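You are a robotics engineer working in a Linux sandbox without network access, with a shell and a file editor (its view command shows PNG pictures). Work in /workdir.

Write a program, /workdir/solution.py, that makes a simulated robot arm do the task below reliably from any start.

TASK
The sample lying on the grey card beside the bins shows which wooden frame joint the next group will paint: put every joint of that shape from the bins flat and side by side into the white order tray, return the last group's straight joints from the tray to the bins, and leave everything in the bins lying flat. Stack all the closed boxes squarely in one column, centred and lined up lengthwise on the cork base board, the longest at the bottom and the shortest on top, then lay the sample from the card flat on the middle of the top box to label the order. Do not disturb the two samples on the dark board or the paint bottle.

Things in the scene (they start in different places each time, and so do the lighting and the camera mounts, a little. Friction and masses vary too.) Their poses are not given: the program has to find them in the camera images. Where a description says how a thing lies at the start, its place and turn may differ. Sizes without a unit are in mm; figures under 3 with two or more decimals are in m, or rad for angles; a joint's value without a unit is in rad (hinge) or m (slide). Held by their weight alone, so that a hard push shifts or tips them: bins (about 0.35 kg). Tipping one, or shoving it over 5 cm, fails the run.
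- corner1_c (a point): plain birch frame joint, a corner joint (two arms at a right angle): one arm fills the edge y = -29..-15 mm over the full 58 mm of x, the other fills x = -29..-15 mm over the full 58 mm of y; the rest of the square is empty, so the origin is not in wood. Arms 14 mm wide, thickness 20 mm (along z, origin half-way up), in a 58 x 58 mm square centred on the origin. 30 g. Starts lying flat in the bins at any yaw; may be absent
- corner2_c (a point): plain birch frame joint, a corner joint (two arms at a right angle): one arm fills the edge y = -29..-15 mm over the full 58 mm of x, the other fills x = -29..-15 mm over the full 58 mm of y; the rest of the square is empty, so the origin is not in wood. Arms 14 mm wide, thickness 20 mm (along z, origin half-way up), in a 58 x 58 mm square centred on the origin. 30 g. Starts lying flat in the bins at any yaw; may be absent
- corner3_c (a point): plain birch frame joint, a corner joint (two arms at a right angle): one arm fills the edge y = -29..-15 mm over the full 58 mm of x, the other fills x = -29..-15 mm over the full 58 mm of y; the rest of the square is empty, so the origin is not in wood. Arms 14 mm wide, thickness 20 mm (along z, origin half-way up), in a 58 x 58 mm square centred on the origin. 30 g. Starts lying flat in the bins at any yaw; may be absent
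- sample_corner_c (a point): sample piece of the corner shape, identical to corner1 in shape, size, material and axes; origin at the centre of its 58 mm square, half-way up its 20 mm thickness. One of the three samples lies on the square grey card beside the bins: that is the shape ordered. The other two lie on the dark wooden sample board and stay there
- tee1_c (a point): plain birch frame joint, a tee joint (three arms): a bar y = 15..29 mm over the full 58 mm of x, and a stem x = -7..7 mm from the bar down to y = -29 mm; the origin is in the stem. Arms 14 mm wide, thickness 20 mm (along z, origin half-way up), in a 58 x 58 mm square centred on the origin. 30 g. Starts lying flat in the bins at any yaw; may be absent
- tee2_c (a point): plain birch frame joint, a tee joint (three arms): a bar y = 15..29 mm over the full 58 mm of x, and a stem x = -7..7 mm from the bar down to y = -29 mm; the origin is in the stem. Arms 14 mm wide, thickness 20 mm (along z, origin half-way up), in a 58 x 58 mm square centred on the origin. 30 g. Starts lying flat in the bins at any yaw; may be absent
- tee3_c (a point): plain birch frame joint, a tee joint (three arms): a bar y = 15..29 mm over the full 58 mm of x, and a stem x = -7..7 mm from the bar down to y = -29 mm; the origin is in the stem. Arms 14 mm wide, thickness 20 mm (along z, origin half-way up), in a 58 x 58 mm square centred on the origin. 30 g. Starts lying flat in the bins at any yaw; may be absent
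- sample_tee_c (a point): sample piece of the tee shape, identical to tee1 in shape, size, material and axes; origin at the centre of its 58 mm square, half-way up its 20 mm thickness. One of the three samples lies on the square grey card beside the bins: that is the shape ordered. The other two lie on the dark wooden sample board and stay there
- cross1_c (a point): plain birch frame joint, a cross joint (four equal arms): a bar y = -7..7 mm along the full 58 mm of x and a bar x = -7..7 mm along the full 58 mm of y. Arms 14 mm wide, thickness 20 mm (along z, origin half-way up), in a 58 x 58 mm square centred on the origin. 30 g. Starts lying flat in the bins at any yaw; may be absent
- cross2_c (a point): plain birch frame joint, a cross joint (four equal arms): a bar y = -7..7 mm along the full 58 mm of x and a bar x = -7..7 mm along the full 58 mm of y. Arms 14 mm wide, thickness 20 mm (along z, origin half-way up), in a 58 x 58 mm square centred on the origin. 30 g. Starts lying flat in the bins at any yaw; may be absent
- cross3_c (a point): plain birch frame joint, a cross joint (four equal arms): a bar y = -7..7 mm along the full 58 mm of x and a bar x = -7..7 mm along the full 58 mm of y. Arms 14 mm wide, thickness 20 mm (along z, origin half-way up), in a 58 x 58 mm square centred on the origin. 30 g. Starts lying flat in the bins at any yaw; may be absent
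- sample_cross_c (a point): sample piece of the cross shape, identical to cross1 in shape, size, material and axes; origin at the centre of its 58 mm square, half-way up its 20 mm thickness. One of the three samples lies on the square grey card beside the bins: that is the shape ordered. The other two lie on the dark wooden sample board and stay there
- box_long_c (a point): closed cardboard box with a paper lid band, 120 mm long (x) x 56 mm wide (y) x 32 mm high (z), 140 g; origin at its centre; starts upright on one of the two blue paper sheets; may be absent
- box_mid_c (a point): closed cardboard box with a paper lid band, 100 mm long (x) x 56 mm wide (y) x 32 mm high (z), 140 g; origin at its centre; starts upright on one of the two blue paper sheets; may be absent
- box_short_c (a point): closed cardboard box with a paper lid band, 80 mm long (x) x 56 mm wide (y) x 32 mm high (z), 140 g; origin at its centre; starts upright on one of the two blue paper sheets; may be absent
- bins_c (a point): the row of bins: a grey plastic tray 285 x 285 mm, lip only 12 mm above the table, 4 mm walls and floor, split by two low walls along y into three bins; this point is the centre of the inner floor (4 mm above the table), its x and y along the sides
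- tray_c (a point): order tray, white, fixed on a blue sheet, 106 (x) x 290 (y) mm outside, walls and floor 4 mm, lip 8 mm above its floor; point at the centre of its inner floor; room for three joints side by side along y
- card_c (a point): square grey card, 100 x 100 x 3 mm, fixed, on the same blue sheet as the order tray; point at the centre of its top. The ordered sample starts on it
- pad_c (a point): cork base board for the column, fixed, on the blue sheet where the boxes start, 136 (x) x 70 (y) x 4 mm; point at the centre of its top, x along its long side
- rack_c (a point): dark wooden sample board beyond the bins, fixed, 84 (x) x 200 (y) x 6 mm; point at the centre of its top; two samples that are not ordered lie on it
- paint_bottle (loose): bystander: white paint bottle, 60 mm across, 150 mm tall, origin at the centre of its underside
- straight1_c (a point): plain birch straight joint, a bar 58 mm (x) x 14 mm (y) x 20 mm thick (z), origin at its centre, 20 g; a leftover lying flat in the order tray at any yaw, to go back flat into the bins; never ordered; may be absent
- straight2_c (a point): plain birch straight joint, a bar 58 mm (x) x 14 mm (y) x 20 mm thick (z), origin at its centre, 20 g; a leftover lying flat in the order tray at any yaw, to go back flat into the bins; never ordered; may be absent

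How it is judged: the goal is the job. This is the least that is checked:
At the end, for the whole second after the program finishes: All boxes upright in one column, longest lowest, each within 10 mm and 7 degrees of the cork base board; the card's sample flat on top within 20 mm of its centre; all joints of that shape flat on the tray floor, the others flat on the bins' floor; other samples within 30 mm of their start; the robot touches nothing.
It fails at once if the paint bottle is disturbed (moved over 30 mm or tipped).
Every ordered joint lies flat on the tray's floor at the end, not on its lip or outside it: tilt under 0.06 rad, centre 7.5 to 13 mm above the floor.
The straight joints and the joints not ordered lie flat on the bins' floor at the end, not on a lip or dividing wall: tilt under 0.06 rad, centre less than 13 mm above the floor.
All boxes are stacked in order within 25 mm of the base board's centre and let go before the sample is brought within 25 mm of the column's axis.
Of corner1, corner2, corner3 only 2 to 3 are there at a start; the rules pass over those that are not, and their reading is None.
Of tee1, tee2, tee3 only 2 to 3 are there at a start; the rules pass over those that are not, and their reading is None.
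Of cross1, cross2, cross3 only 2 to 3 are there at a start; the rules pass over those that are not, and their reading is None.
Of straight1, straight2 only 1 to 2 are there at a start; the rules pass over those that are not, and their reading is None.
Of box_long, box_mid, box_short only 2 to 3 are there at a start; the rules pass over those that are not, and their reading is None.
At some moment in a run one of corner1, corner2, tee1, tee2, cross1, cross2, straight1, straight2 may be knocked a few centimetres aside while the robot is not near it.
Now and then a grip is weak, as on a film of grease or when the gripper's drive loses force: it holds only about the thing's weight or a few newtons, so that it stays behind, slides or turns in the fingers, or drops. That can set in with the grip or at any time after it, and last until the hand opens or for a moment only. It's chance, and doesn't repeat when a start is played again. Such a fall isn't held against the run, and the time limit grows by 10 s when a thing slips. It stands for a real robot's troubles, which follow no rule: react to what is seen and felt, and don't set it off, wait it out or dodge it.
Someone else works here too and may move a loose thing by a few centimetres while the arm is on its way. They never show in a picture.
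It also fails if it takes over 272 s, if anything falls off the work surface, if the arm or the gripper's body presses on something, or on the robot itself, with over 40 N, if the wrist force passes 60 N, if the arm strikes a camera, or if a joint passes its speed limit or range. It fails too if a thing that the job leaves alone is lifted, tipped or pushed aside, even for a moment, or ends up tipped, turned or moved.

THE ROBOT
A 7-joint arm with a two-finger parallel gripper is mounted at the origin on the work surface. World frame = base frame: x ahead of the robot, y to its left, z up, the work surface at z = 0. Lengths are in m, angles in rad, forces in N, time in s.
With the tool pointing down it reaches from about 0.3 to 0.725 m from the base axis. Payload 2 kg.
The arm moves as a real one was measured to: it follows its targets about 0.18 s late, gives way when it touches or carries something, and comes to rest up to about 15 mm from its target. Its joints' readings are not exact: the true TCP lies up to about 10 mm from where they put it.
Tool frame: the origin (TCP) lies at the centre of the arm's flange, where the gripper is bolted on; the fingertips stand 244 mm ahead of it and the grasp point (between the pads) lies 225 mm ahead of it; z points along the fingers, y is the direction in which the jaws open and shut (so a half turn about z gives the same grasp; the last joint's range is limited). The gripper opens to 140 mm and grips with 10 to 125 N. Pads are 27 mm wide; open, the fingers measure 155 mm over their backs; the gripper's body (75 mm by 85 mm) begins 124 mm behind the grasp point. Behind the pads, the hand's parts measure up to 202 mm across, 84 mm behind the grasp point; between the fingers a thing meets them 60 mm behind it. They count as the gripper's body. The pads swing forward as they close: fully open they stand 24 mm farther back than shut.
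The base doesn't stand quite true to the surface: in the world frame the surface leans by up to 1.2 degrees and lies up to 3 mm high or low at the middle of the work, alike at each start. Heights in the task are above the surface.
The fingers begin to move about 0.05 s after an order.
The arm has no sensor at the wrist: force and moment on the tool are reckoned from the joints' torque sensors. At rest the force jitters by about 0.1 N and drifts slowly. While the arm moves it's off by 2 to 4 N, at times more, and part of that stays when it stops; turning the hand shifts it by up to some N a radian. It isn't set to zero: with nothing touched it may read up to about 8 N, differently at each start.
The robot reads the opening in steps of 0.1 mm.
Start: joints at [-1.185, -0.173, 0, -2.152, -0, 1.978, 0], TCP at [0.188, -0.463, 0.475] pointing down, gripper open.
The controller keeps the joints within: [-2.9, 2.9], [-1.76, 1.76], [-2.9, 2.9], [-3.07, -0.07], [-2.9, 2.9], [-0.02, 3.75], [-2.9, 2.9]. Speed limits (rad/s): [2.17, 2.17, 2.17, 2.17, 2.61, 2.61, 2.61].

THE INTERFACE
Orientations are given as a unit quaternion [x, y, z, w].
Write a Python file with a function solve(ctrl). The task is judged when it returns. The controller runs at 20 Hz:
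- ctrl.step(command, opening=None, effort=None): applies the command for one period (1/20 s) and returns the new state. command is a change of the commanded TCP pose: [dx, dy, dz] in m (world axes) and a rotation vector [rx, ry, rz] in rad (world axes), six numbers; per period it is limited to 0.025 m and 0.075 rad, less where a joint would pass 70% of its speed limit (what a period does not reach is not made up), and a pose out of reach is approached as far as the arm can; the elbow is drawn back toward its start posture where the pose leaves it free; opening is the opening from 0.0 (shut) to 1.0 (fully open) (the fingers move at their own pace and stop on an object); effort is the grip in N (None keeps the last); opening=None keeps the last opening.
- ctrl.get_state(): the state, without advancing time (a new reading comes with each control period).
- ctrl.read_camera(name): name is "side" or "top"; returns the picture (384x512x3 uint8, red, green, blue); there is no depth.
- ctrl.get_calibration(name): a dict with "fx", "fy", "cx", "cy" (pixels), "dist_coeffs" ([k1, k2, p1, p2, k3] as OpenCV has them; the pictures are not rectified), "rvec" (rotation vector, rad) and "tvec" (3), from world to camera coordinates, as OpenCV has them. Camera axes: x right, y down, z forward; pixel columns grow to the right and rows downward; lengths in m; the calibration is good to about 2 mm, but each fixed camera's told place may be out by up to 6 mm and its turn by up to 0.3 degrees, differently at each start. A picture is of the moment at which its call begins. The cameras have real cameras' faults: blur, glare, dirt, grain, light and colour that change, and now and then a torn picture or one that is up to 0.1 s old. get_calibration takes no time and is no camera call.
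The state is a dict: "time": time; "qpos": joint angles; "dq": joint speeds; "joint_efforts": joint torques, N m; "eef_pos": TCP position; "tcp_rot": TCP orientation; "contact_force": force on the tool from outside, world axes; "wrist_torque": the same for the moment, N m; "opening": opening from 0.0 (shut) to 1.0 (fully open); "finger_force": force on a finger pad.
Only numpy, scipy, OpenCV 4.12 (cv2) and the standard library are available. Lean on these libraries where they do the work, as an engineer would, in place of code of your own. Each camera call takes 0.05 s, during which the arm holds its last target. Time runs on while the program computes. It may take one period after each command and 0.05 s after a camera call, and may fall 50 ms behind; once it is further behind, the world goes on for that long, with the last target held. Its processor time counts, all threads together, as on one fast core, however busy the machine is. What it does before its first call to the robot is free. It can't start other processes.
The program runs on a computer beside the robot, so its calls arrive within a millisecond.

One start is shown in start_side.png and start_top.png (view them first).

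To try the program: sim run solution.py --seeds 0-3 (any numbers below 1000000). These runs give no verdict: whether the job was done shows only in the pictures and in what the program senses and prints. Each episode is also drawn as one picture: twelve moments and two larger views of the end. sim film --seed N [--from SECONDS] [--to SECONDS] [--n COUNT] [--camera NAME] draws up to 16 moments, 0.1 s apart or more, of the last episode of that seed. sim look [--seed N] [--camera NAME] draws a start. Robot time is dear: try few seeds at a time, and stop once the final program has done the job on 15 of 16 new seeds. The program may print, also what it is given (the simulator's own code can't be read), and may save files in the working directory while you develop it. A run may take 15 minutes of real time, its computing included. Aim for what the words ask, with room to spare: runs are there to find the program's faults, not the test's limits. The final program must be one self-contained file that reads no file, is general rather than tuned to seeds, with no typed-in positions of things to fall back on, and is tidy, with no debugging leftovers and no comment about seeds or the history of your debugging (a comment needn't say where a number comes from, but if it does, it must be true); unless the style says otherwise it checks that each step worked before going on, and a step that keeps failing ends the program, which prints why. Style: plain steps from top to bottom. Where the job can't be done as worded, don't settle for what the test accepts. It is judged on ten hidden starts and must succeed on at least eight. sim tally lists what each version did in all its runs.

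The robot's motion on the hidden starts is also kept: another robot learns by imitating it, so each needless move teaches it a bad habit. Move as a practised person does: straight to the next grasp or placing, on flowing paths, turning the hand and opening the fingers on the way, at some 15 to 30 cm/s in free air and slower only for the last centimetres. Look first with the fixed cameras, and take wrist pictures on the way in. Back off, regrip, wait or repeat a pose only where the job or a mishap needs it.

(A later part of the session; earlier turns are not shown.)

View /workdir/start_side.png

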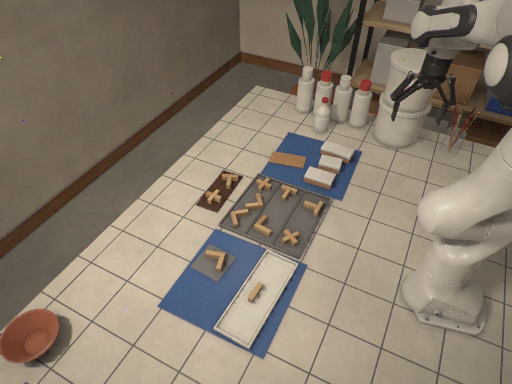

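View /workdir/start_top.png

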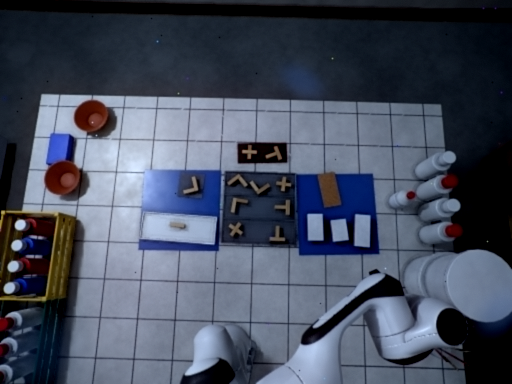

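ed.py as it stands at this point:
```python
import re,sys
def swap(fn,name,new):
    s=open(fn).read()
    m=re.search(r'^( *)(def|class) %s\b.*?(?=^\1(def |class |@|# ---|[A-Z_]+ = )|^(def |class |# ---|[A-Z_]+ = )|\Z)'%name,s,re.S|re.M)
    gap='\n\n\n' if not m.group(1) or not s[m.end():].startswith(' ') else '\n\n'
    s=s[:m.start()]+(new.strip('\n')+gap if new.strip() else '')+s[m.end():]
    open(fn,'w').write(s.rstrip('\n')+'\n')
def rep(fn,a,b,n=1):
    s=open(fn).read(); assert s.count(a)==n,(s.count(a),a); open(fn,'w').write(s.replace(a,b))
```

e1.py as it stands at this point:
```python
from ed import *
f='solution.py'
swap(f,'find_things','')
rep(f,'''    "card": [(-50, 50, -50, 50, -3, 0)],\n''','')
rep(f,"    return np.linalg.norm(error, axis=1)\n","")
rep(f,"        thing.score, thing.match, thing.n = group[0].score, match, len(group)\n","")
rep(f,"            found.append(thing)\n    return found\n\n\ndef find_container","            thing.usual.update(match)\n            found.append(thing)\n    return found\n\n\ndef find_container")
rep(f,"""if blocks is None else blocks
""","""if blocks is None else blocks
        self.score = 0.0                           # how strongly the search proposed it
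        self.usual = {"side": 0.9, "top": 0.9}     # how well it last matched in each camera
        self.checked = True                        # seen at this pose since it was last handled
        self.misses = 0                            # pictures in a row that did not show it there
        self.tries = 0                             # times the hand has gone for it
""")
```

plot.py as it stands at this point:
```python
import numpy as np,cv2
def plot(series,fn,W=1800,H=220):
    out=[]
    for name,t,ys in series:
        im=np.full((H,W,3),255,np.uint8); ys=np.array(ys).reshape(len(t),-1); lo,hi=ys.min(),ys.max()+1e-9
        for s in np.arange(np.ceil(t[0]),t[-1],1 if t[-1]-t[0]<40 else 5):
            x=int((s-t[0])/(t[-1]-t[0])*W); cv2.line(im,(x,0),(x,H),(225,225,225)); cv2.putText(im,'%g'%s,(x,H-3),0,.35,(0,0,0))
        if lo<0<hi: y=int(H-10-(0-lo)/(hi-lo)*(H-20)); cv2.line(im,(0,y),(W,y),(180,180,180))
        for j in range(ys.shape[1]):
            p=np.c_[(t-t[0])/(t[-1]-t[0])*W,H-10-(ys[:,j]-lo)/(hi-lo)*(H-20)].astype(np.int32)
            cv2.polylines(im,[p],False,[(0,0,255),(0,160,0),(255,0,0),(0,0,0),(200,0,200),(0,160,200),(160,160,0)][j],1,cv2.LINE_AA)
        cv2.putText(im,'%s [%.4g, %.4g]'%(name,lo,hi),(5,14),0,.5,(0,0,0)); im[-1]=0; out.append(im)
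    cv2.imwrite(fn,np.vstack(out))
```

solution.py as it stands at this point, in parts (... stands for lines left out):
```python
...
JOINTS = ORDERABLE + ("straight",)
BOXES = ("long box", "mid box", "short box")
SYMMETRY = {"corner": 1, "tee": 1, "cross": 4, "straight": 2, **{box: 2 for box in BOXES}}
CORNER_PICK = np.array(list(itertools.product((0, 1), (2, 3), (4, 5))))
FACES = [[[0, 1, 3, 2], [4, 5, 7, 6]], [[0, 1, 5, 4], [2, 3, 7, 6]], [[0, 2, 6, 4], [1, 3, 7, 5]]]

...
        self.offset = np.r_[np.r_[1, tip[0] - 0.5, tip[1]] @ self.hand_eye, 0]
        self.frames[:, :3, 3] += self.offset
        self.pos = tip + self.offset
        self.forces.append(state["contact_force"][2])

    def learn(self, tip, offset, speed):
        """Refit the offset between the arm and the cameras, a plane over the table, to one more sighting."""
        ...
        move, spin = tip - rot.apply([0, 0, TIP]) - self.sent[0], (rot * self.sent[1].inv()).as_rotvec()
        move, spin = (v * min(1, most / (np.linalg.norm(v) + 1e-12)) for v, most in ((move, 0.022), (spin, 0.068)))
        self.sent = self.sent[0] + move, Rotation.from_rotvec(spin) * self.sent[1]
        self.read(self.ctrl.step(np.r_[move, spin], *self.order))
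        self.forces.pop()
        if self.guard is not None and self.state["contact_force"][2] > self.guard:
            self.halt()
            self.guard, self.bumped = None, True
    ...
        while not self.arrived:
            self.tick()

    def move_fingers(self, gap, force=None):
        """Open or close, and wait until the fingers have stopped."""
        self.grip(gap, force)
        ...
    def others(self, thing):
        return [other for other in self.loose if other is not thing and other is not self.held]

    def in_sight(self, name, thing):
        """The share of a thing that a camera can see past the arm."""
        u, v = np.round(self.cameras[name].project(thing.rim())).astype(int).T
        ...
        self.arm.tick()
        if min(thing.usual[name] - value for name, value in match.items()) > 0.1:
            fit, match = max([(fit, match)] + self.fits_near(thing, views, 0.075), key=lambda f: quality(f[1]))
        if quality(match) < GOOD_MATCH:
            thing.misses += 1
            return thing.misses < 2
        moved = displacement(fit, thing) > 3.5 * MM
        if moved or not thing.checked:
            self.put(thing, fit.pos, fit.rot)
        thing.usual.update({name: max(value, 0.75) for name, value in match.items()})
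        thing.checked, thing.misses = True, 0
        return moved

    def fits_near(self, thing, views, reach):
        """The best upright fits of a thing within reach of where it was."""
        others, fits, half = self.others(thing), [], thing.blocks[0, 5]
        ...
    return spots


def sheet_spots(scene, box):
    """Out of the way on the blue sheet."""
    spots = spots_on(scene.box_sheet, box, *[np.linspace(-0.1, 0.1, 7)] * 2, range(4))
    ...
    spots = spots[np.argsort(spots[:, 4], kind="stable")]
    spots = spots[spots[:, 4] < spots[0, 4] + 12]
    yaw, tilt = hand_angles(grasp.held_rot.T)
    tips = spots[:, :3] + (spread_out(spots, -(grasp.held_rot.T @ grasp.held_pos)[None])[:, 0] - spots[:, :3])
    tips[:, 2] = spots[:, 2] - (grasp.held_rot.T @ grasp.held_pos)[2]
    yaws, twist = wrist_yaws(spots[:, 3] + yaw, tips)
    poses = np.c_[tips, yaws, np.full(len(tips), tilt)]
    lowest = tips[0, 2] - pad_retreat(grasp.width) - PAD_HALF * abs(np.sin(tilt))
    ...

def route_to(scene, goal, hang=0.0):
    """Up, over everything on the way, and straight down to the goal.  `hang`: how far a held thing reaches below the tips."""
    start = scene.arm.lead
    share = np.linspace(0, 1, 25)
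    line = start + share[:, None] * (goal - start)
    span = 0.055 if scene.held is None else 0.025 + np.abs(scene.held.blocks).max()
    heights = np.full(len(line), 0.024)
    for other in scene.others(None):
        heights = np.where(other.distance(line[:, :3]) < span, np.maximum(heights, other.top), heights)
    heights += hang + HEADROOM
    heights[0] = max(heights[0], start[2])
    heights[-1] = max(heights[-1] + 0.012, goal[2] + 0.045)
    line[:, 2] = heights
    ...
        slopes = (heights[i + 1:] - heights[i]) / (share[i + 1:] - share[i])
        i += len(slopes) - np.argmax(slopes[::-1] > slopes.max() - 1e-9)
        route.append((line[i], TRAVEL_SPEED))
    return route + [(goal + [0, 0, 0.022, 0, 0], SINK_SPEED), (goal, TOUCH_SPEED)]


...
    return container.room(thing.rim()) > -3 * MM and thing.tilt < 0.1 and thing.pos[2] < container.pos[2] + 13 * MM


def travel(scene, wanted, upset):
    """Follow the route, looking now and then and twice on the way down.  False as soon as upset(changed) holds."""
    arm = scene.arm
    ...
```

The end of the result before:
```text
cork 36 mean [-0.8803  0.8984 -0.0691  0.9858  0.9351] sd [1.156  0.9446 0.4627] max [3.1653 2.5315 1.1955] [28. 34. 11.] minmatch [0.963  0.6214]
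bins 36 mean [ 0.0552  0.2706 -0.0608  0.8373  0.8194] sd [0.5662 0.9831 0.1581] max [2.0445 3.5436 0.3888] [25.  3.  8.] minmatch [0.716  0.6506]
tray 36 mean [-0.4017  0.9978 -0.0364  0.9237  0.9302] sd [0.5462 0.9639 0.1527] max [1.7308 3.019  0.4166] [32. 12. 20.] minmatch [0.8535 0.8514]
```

```bash
cd /workdir; cat > e1.py <<'E'
from ed import *
f='solution.py'
s=open(f).read()
s=s[:s.index("def travel(scene")]+'''def travel(scene, wanted, upset, gap=None):
    """Follow the route, looking on the way, and bring the fingers to `gap` once they are up.

    Returns False as soon as `upset` holds; it is told whether a look has just shown a change.
    """
    arm = scene.arm
    up = arm.route[0][0][2] - HEADROOM
    last_looks = [1.0, 0.35] if scene.held is None else [1.5]
    next_look = arm.time_left - 0.6
    while not arm.arrived:
        changed = False
        if gap is not None and arm.pos[2] > up:
            arm.grip(gap)
        if len(arm.route) <= 1 and not arm.bumped:
            arm.watch_for_contact()
        if last_looks and arm.time_left < last_looks[0]:
            last_looks.pop(0)
            changed = scene.look(wanted)
        elif last_looks and last_looks[0] + 0.6 < arm.time_left < next_look and scene.held is None:
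            changed, next_look = scene.look(), arm.time_left - 1.2
        else:
            arm.tick()
        if upset(changed):
            return False
    return True


def rise(arm, height):
    arm.follow([(np.r_[arm.lead[:2], max(height, arm.lead[2]), arm.lead[3:]], RISE_SPEED)])


def recover(scene, thing):
    """Find a thing that is not where it should be, moving the arm out of the way if it hides it."""
    arm = scene.arm
    rise(arm, max(t.top for t in scene.loose if t is thing or t.distance(arm.pos) < 0.08) + 0.06)
    for swing in (0.0, -0.7, 0.7, -1.1):
        if swing:
            bearing = np.clip(np.arctan2(thing.pos[1], thing.pos[0]) + swing, -1.35, 1.1)
            aside = np.r_[0.38 * np.cos(bearing), 0.38 * np.sin(bearing), 0.1, np.clip(arm.lead[3], bearing - 1.5, bearing + 1.5), 0]
            arm.follow(route_to(scene, aside)[:-2])
        arm.finish()
        if scene.find_again(thing):
            return
    raise Failure(f"the {thing.kind} cannot be found")


def pick(scene, thing, find_spots):
    """Go to a thing and grip it.  Returns the grasp, or None if the job has to be thought over."""
    arm = scene.arm
    aimed = {t: t.at(t.pos, t.rot) for t in scene.loose}

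    def upset(changed):
        return changed and any(t.misses > 1 or displacement(t, aimed[t]) > 2.5 * MM for t in scene.around(thing))

    grasp = choose_grasp(scene, thing, find_spots(scene, thing))
    arm.follow(route_to(scene, grasp.pose))
    if not travel(scene, [thing], upset, grasp.gap):
        thing.tries += 0.3
        return None
    thing.tries += 1
    if arm.pos[2] - grasp.pose[2] < 4 * MM or not arm.bumped:
        arm.move_fingers(0, GRIP_FORCE)
        if abs(arm.gap - grasp.width) < 3 * MM:
            missed_by = (arm.pos - grasp.pose[:3]) @ arm.rot
            return grasp._replace(held_pos=grasp.held_pos - missed_by * [1, 0, 1], width=arm.gap)
        print(f"the fingers closed to {arm.gap / MM:.0f} mm on the {thing.kind}, not {grasp.width / MM:.0f} mm")
        arm.move_fingers(grasp.gap)
    else:
        print(f"the fingers met something on the way down to the {thing.kind}")
    thing.misses = 2
    return None


def place(scene, thing, grasp, find_spots):
    """Carry the gripped thing to a spot, set it down and let go."""
    arm, scene.held, start = scene.arm, thing, scene.arm.pos

    def dropped():
        return arm.gap < grasp.width - 4 * MM

    def upset(changed):
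        return dropped() or (changed and any(gap_between(t, goal) < 0.015 and t.top > goal.bottom + 5 * MM for t in scene.others(thing)))

    arrived = False
    while not (arrived or dropped()):
        pose, goal = choose_spot(scene, thing, grasp, find_spots(scene, thing))
        arm.follow(route_to(scene, pose, pose[2] - goal.bottom))
        arrived = travel(scene, [], upset)
    scene.held, thing.checked = None, False
    if dropped():
        print(f"the {thing.kind} slipped out of the fingers")
        if np.linalg.norm((arm.pos - start)[:2]) > 0.01:
            scene.put(thing, np.r_[arm.pos[:2], thing.blocks[0, 5] + 5 * MM], goal.rot)
        thing.misses = 2
        return
    for _ in range(2):
        arm.tick()
    arm.move_fingers(grasp.width + 2 * LET_GO)
    scene.put(thing, goal.pos, goal.rot)
    rise(arm, goal.top + HEADROOM)
    arm.tick()


def transfer(scene, thing, find_spots):
    """One try at moving a thing.  The caller judges by the pictures whether it needs another."""
    if thing.tries >= MOST_TRIES:
        raise Failure(f"the {thing.kind} is still not in its place after {MOST_TRIES} tries")
    lost = [t for t in scene.around(thing) if t.misses > 1]
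    if lost:
        recover(scene, lost[0])
    elif grasp := pick(scene, thing, find_spots):
        place(scene, thing, grasp, find_spots)


# ---------------------------------------------------------------- the job

def home(scene, thing):
    """How to find the spots for a thing that is not, or not yet, for the column."""
    if thing is scene.sample:
        return card_spots
    return sheet_spots if thing in scene.boxes else tray_spots if thing.kind == scene.sample.kind else bin_spots


def stray_joints(scene):
    return [t for t in scene.joints if not lies_in(scene.tray if t.kind == scene.sample.kind else scene.bins, t)]


def sits_on_column(scene, thing):
    x, y, z, yaw, _ = column_spots(scene, thing)[0]
    lined_up = thing is scene.sample or abs(wrap(thing.yaw - yaw, np.pi)) < np.radians(5)
    near = np.linalg.norm(thing.pos[:2] - [x, y]) < (13 if thing is scene.sample else 7.5) * MM
    return near and lined_up and abs(thing.pos[2] - z) < 6 * MM and thing.tilt < 0.1


def lying_on(scene, thing):
    """The things that rest on this one, or on those."""
    return [t for t in scene.others(thing) if t.pos[2] > thing.pos[2] + 6 * MM and gap_between(t, thing) < -2 * MM
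            and (t.tilt > 0.1 or t.bottom > thing.top - 5 * MM)]


def sort_joints(scene):
    """Ordered joints into the tray, straight ones into the bins: the nearest one for which there is room goes next."""
    while strays := stray_joints(scene):
        cramped = {kind: home(scene, t)(scene, t)[:, 4].min() for kind, t in {t.kind: t for t in strays}.items()}
        joint = min(strays, key=lambda t: np.linalg.norm(t.pos - scene.arm.lead[:3]) + 0.3 * cramped[t.kind])
        joint = max([joint] + lying_on(scene, joint), key=lambda t: t.pos[2])
        transfer(scene, joint, home(scene, joint))


def stack_boxes(scene):
    """The boxes onto the cork board, longest first; whatever is in a box's way is first set aside."""
    while waiting := [box for box in scene.boxes if not sits_on_column(scene, box)]:
        box = waiting[0]
        x, y, z, yaw, _ = column_spots(scene, box)[0]
        site, below = box.at((x, y, z), turn(yaw)), scene.boxes[:scene.boxes.index(box)]
        in_the_way = lying_on(scene, box) + [t for t in scene.others(box)
                                             if t not in below and t.top > site.bottom + 5 * MM and gap_between(t, site) < 5 * MM]
        if in_the_way:
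            thing = max(in_the_way, key=lambda t: t.pos[2])
            transfer(scene, thing, home(scene, thing))
        else:
            transfer(scene, box, column_spots)


def label_column(scene):
    """The sample onto the top box, provided that the column stands as it should."""
    while not sits_on_column(scene, scene.sample):
        stack_boxes(scene)
        transfer(scene, scene.sample, column_spots)


def all_in_place(scene):
    """Lift the hand clear and check the whole table with both cameras."""
    rise(scene.arm, max(t.top for t in scene.loose) + 0.08)
    scene.arm.finish()
    scene.look(names=("side", "top"))
    for thing in scene.loose:
        if thing.misses > 1 or not thing.checked:
            recover(scene, thing)
    return not stray_joints(scene) and all(sits_on_column(scene, t) for t in scene.boxes + [scene.sample])


def solve(ctrl):
    try:
        scene = Scene(ctrl, Arm(ctrl))
        print(f"ordered: {scene.sample.kind}")
        for _ in range(MOST_TRIES):
            sort_joints(scene)
            stack_boxes(scene)
            label_column(scene)
            if all_in_place(scene):
                print("done: everything is in its place")
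                return
        raise Failure("the last check keeps finding things out of place")
    except Failure as reason:
        print(f"stopped: {reason}")
'''
open(f,'w').write(s)
rep(f,'''CORNER_PICK =''','''BOX_HEIGHT, CARD_TOP, TRAY_PITCH = 32 * MM, SHEET + 3 * MM, 85 * MM

# Grasps in a thing's frame: x, y (mm), direction of the jaws (degrees), width (mm), and a cost
# that grows with the distance from the centre of mass.
GRASPS = {
    "corner": [(0, -16, 0, 58, 0.5), (-16, 0, 90, 58, 0.5), (4, -22, 90, 14, 0.5), (-22, 4, 0, 14, 0.5)],
    "tee": [(0, 0, 90, 58, 0), (0, -4, 0, 14, 1), (0, 17, 0, 58, 1), (25, 22, 90, 14, 4), (-25, 22, 90, 14, 4)],
    "cross": [(0, 0, 0, 58, 0), (0, 0, 90, 58, 0), (25, 0, 90, 14, 4), (-25, 0, 90, 14, 4), (0, 25, 0, 14, 4), (0, -25, 0, 14, 4)],
    "straight": [(0, 0, 90, 14, 0), (0, 0, 0, 58, 3)],
    **{box: [(0, 0, 90, 56, 0), (0, 0, 0, 2 * SHAPES[box][0][1], 6)] for box in BOXES},
}
# How far the fingertips go below a thing's top, and how far they open beyond it, in mm, each with a cost.
DEPTHS = {"joint": [(16, 0), (10, 2.5)], "box": [(22, 0)]}
MARGINS = {"joint": [(10, 0), (7, 0.2), (4.5, 0.4)], "box": [(14, 0), (10, 0.2), (7, 0.4), (4.5, 0.6)]}

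TRAVEL_SPEED, RISE_SPEED, SINK_SPEED, TOUCH_SPEED = 0.27, 0.17, 0.12, 0.05
HEADROOM, LET_GO, MOST_TILT = 28 * MM, 6 * MM, np.pi / 4
GRIP_FORCE, CONTACT_FORCE = 30.0, 6.0
TRIM_LIMIT = np.array([0.02, 0.02, 0.015, 0.08, 0.08, 0.1])
GOOD_MATCH, MOST_TRIES, TIME_LIMIT = 0.66, 5, 262.0

CORNER_PICK =''')
rep(f,'''def sheet_spots(''','''def card_spots(scene, sample):
    """Back where the sample came from."""
    return np.array([np.r_[scene.card_centre, quarter * np.pi / 2, 0] for quarter in range(4)])


def sheet_spots(''')
rep(f,'''    def in_sight(''','''    def around(self, thing):
        """The things whose poses matter for moving this one."""
        column = self.boxes if thing in self.boxes or thing is self.sample else []
        return [thing] + [t for t in self.others(thing) if t in column or gap_between(t, thing) < 0.035]

    def in_sight(''')
rep(f,'''    def fits_near(''','''    def rests_flat(self, thing, fit):
        """Whether there is room for a thing to lie flat as fitted."""
        on_wall = any(c.distance(fit.rim()).min() < -2 * MM and c.room(fit.rim()) < -2 * MM for c in (self.bins, self.tray))
        level = [t for t in self.others(thing) if t.top > fit.bottom + 5 * MM and t.bottom < fit.top - 5 * MM]
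        return not on_wall and all(gap_between(t, fit) > -3 * MM for t in level)

    def find_again(self, thing):
        """Search still pictures for a lost thing, however it now lies.  False if they do not settle it."""
        views = self.still_views()
        for other in self.others(thing):
            self.track(other, views, False)
        others = self.fixed + self.others(thing)
        fits = [refine(views, thing, others)] + self.fits_near(thing, views, 0.16)
        fit, match = max(fits, key=lambda f: quality(f[1]))
        if quality(match) < min(thing.usual[name] for name in match or ["side"]) - 0.07 or not self.rests_flat(thing, fit):
            if len(match) < 2:
                return False
            leaning, leaning_match = max((refine(views, f, others, 3, free=True) for f, _ in fits), key=lambda f: quality(f[1]))
            if leaning.tilt > 0.08 or abs(leaning.pos[2] - fit.pos[2]) > 4 * MM:
                fit, match = max((fit, match), (leaning, leaning_match), key=lambda f: quality(f[1]))
        if quality(match) < GOOD_MATCH:
            return False
        self.put(thing, fit.pos, fit.rot)
        thing.usual.update({name: max(value, 0.75) for name, value in match.items()})
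        thing.checked, thing.misses = True, 0
        return True

    def fits_near(''')
rep(f,'''        if quality(match) < GOOD_MATCH:
            thing.misses += 1
            return thing.misses < 2
        moved = displacement(fit, thing) > 3.5 * MM
''','''        moved = displacement(fit, thing) > 3.5 * MM
        if quality(match) < GOOD_MATCH or (moved and not self.rests_flat(thing, fit)):
            thing.misses += 1
            return thing.misses < 2
''')
rep(f,'''    start = scene.arm.lead
    share =''','''    start = scene.arm.lead
    descent = [(goal + [0, 0, 0.022, 0, 0], SINK_SPEED), (goal, TOUCH_SPEED)]
    if np.abs(goal - start)[:2].max() < 2.5 * MM and np.abs(goal - start)[3:].max() < 0.05 and start[2] > goal[2] + 5 * MM:
        return descent if start[2] > goal[2] + 0.022 else descent[1:]
    share =''')
rep(f,"    return route + [(goal + [0, 0, 0.022, 0, 0], SINK_SPEED), (goal, TOUCH_SPEED)]","    return route + descent")
rep(f,"    heights[0] = max(heights[0], start[2])","    heights[0] = max(heights[0], start[2], scene.arm.pos[2])")
rep(f,'''        self.read(self.ctrl.step(np.r_[move, spin], *self.order))
        self.forces.pop()
''','''        self.read(self.ctrl.step(np.r_[move, spin], *self.order))
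        self.forces.append(self.state["contact_force"][2])
''')
rep(f,'''        self.forces.append(state["contact_force"][2])
''','')
rep(f,'self.guard is not None and self.state["contact_force"][2] > self.guard:','self.guard is not None and min(self.forces[-1], self.forces[-2]) > self.guard:')
rep(f,'''    tips = spots[:, :3] + (spread_out(spots, -(grasp.held_rot.T @ grasp.held_pos)[None])[:, 0] - spots[:, :3])
    tips[:, 2] = spots[:, 2] - (grasp.held_rot.T @ grasp.held_pos)[2]
''','''    offset = -grasp.held_pos @ grasp.held_rot
    tips = spread_out(spots, offset[None])[:, 0] + [0, 0, offset[2]]
''')
E
python3 e1.py
cat > dev.py <<'E'
"""Development wrapper: runs solution.py and records what it sensed and believed."""
import os,pickle,time,traceback,numpy as np
S={'__name__':'sol'}
exec(compile(open('solution.py').read(),'solution.py','exec'),S)
class Rec:
    def __init__(s,c): s.c=c;s.log=[];s.pics=[];s.ev=[]
    def get_state(s): return s.c.get_state()
    def get_calibration(s,n): return s.c.get_calibration(n)
    def read_camera(s,n):
        st=s.c.get_state();im=s.c.read_camera(n);sc=G.get('scene')
        s.pics.append((n,st,im,[(t.kind,t.pos,t.rot,t is sc.held) for t in sc.loose] if sc and hasattr(sc,'loose') else None));return im
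    def step(s,cmd,o=None,e=None):
        st=s.c.step(cmd,o,e);a=G['arm'];s.log.append((st,np.array(cmd),a.lead,a.error,a.trim,a.pos,a.offset,len(a.route),a.guard));return st
G={}
def hook(owner,name,after):
    f=owner[name] if isinstance(owner,dict) else getattr(owner,name)
    def g(*a,**k):
        pre=after(None,a,None);r=f(*a,**k);after(r,a,pre or True);return r
    owner.__setitem__(name,g) if isinstance(owner,dict) else setattr(owner,name,g)
def say(*a): G['rec'].ev.append('%6.2f '%G['rec'].get_state()['time']+' '.join(str(x) for x in a))
S['print']=lambda *a:(say('PRINT',*a),print('%.1f'%G['rec'].get_state()['time'],*a))
mm=lambda v:np.round(np.array(v)*1e3,1)
def h_arm(r,a,pre): G['arm']=a[0]
def h_scene(r,a,pre): G['scene']=a[0]
def h_track(r,a,pre):
    t=a[1]
    if not pre: return (t.at(t.pos,t.rot),t.checked,t.misses)
    if r or not pre[1] and t.checked or t.misses>pre[2]: say('  track',t.kind,mm(t.pos),'d',mm(t.pos-pre[0].pos),'dyaw %.1f'%np.degrees(S['wrap'](t.yaw-pre[0].yaw)),'miss',t.misses,'first' if not pre[1] else '',[v.camera.name for v in a[2]],{k:round(float(v),2) for k,v in t.usual.items()})
def h_pick(r,a,pre):
    if not pre: say('pick',a[1].kind,mm(a[1].pos),'tilt %.2f'%a[1].tilt)
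    elif r: say('  got w',mm(r.width),'gap',mm(r.gap),'cost %.1f'%r.cost,'err',mm(G['arm'].pos-r.pose[:3]),'yaw %.2f'%r.pose[3],'yawerr %.1f'%np.degrees(G['arm'].error[5]),'off',mm(G['arm'].offset[:2]),len(G['arm'].sightings),'bump' if G['arm'].bumped else '')
def h_fing(r,a,pre):
    if not pre and a[1]>0: say('  open at err',mm(a[0].error[:3]),np.degrees(a[0].error[3:]).round(1),'z',mm(a[0].pos[2]),'bump' if a[0].bumped else '')
def h_rec(r,a,pre):
    say('recover' if not pre else '  recovered',a[1].kind,mm(a[1].pos),'tilt %.2f'%a[1].tilt,a[1].usual)
hook(S['Arm'],'__init__',h_arm);hook(S['Scene'],'__init__',h_scene);hook(S['Scene'],'track',h_track);hook(S,'pick',h_pick);hook(S['Arm'],'move_fingers',h_fing);hook(S,'recover',h_rec)
def solve(ctrl):
    rec=G['rec']=Rec(ctrl);cal={n:ctrl.get_calibration(n) for n in('side','top')}
    try: S['solve'](rec)
    except Exception: print(traceback.format_exc())
    sc=G['scene'];end={n:[ctrl.read_camera(n) for i in range(3)] for n in cal}
    key='%05d'%(int(abs(cal['side']['rvec'][0])*1e7)%100000);print('key',key)
    os.makedirs('r',exist_ok=True)
    things=[(t.kind,t.pos,t.rot,t.blocks) for t in getattr(sc,'loose',[])+getattr(sc,'fixed',[])+([sc.bins,sc.tray] if hasattr(sc,'bins') else [])]
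    pickle.dump(dict(cal=cal,log=rec.log,pics=rec.pics,end=end,state=ctrl.get_state(),things=things,sight=G['arm'].sightings,cams={n:(c.rot,c.shift) for n,c in sc.cameras.items()}),open(f'r/{key}.pkl','wb'))
    open(f'r/{key}.txt','w').write('\n'.join(rec.ev)+'\n')
E
sim run dev.py --seeds 1; cat r/*.txt
```

```text
seed 1: ran (47.58 s, 0.98 s of it while the program computed)
  peaks (forces smoothed over 0.04 s; joint_speed as a share of its limit): {'wrist_N': 18.48, 'joint_speed': 0.65}; upsets: ['cross1 knocked at 40.0 s']
  printed:
    1.2 ordered: tee
    45.9 done: everything is in its place
    key 82751
seed 1 drawn, picture: /workdir/pics/film_41_1.png
1 run
  1.22 PRINT ordered: tee
  1.22 pick straight [ 440.9 -394.7   17. ] tilt 0.00
  3.77   got w 12.5 gap 34.0 cost 1.2 err [-0.5  0.7 -2.6] yaw -0.90 yawerr 0.0 off [-0.2  0.1] 2 
  6.37   open at err [-2.1 -4.1 -1.1] [-0.2  0.2 -0.9] z 6.0 
  6.62 pick tee [ 548.9 -112.    14. ] tilt 0.00
  7.82   track straight [ 462.6 -113.6   14. ] d [7.8 4.7 0. ] dyaw 0.8 miss 0 first ['side'] {'side': 0.97, 'top': 0.89}
  8.07 pick tee [ 548.9 -112.    14. ] tilt 0.00
  9.82   got w 12.4 gap 34.0 cost 2.9 err [-0.   1.2 -1. ] yaw 0.16 yawerr -0.1 off [-0.8  0.6] 4 
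 12.02   open at err [ 1.5 -1.4  0.8] [ 0.   0.1 -0.1] z 9.1 
 12.27 pick tee [549.3  67.   14. ] tilt 0.00
 13.62   track tee [ 448.2 -236.5   17. ] d [4.3 2.9 0. ] dyaw 0.8 miss 0 first ['side'] {'side': 0.97, 'top': 0.96}
 15.17   got w 56.3 gap 67.0 cost 4.5 err [ 1.8  0.7 -1. ] yaw -0.48 yawerr 0.1 off [-1.1  0.9] 7 
 18.27   open at err [-1.9  4.1  0.7] [-0.1  0.1 -0.5] z 11.2 
 18.52 pick long box [444.6 208.7  19. ] tilt 0.00
 19.27   track tee [ 446.5 -324.7   17. ] d [ 6.  -0.4  0. ] dyaw 1.5 miss 0 first ['side'] {'side': 0.95, 'top': 0.96}
 22.37   got w 54.6 gap 84.0 cost 0.3 err [ 1.7 -1.2  0.1] yaw -0.12 yawerr 0.1 off [-1.1  1.2] 9 
 24.72   open at err [-3.8  1.1  0.5] [ 0.4  0.2 -0. ] z 14.2 
 24.97 pick mid box [460.9 296.1  19. ] tilt 0.00
 25.92   track long box [620.5 278.5  23. ] d [ 1.6 -0.9  0. ] dyaw 178.9 miss 0 first ['side'] {'side': 0.86, 'top': 0.96}
 27.37   got w 54.6 gap 84.0 cost 0.4 err [2.2 3.7 0.5] yaw -0.11 yawerr 0.6 off [-1.1  1.2] 9 
 29.52   open at err [-2.6 -2.6 -0.2] [-0.1 -0.  -0.5] z 46.8 
 29.77 pick short box [451.8 382.   19. ] tilt 0.00
 31.72   track mid box [618.6 280.7  55. ] d [-0.3  1.3 -0. ] dyaw -177.1 miss 0 first ['side', 'top'] {'side': 0.97, 'top': 0.75}
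 31.77 pick short box [451.8 382.   19. ] tilt 0.00
 33.67   got w 54.5 gap 84.0 cost 0.3 err [2.7 2.  2.8] yaw 0.01 yawerr 0.0 off [-1.1  1.2] 10 
 35.97   open at err [-3.4 -3.3  0.4] [-0.2 -0.  -0.4] z 81.1 
 36.22 pick tee [ 614.1 -366.    16. ] tilt 0.00
 37.32   track short box [619.5 284.1  87. ] d [0.6 4.7 0. ] dyaw 3.3 miss 0 first ['side'] {'side': 0.79, 'top': 0.95}
 37.57 pick tee [ 614.1 -366.    16. ] tilt 0.00
 40.47   got w 56.5 gap 78.0 cost 1.7 err [ 1.6 -1.2 -3.2] yaw 0.21 yawerr 0.1 off [-1.3  1.3] 12 
 42.62   track cross [438.2 -13.6  14. ] d [-18.8  43.2   0. ] dyaw -4.3 miss 0  ['side'] {'side': 0.94, 'top': 0.96}
 44.42   open at err [-4.4 -2.9  1.2] [0.2 0.2 0.5] z 104.2 
 45.87   track tee [619.4 280.7 113. ] d [0.5 1.2 0. ] dyaw -2.2 miss 0 first ['side', 'top'] {'side': 0.9, 'top': 0.94}
 45.92 PRINT done: everything is in its place
```

View /workdir/pics/film_41_1.png

```bash
cd /workdir; cat > a2.py <<'E'
import pickle,numpy as np,sys
from plot import plot
D=pickle.load(open(f'r/{sys.argv[1]}.pkl','rb'));L=D['log']
t=np.array([l[0]['time'] for l in L]);m=(t>float(sys.argv[2]))&(t<float(sys.argv[3]))
g=lambda i:np.array([l[i] for l in L])[m]
P=np.array([l[5] for l in L]);v=np.r_[[np.zeros(3)],np.diff(P,axis=0)/np.diff(t)[:,None]]
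plot([('z',t[m],np.c_[g(5)[:,2],g(2)[:,2]]),('v',t[m],np.c_[v,np.linalg.norm(v,axis=1)][m]),('err',t[m],g(3)[:,:3]),('rot err',t[m],g(3)[:,3:]),('trim',t[m],g(4)[:,:3]),('F',t[m],np.array([l[0]['contact_force'] for l in L])[m]),('open,ff',t[m],np.array([[l[0]['opening']*140,l[0]['finger_force']] for l in L])[m])],'pl.png')
E
python3 a2.py 82751 0 28
```

View /workdir/pl.png

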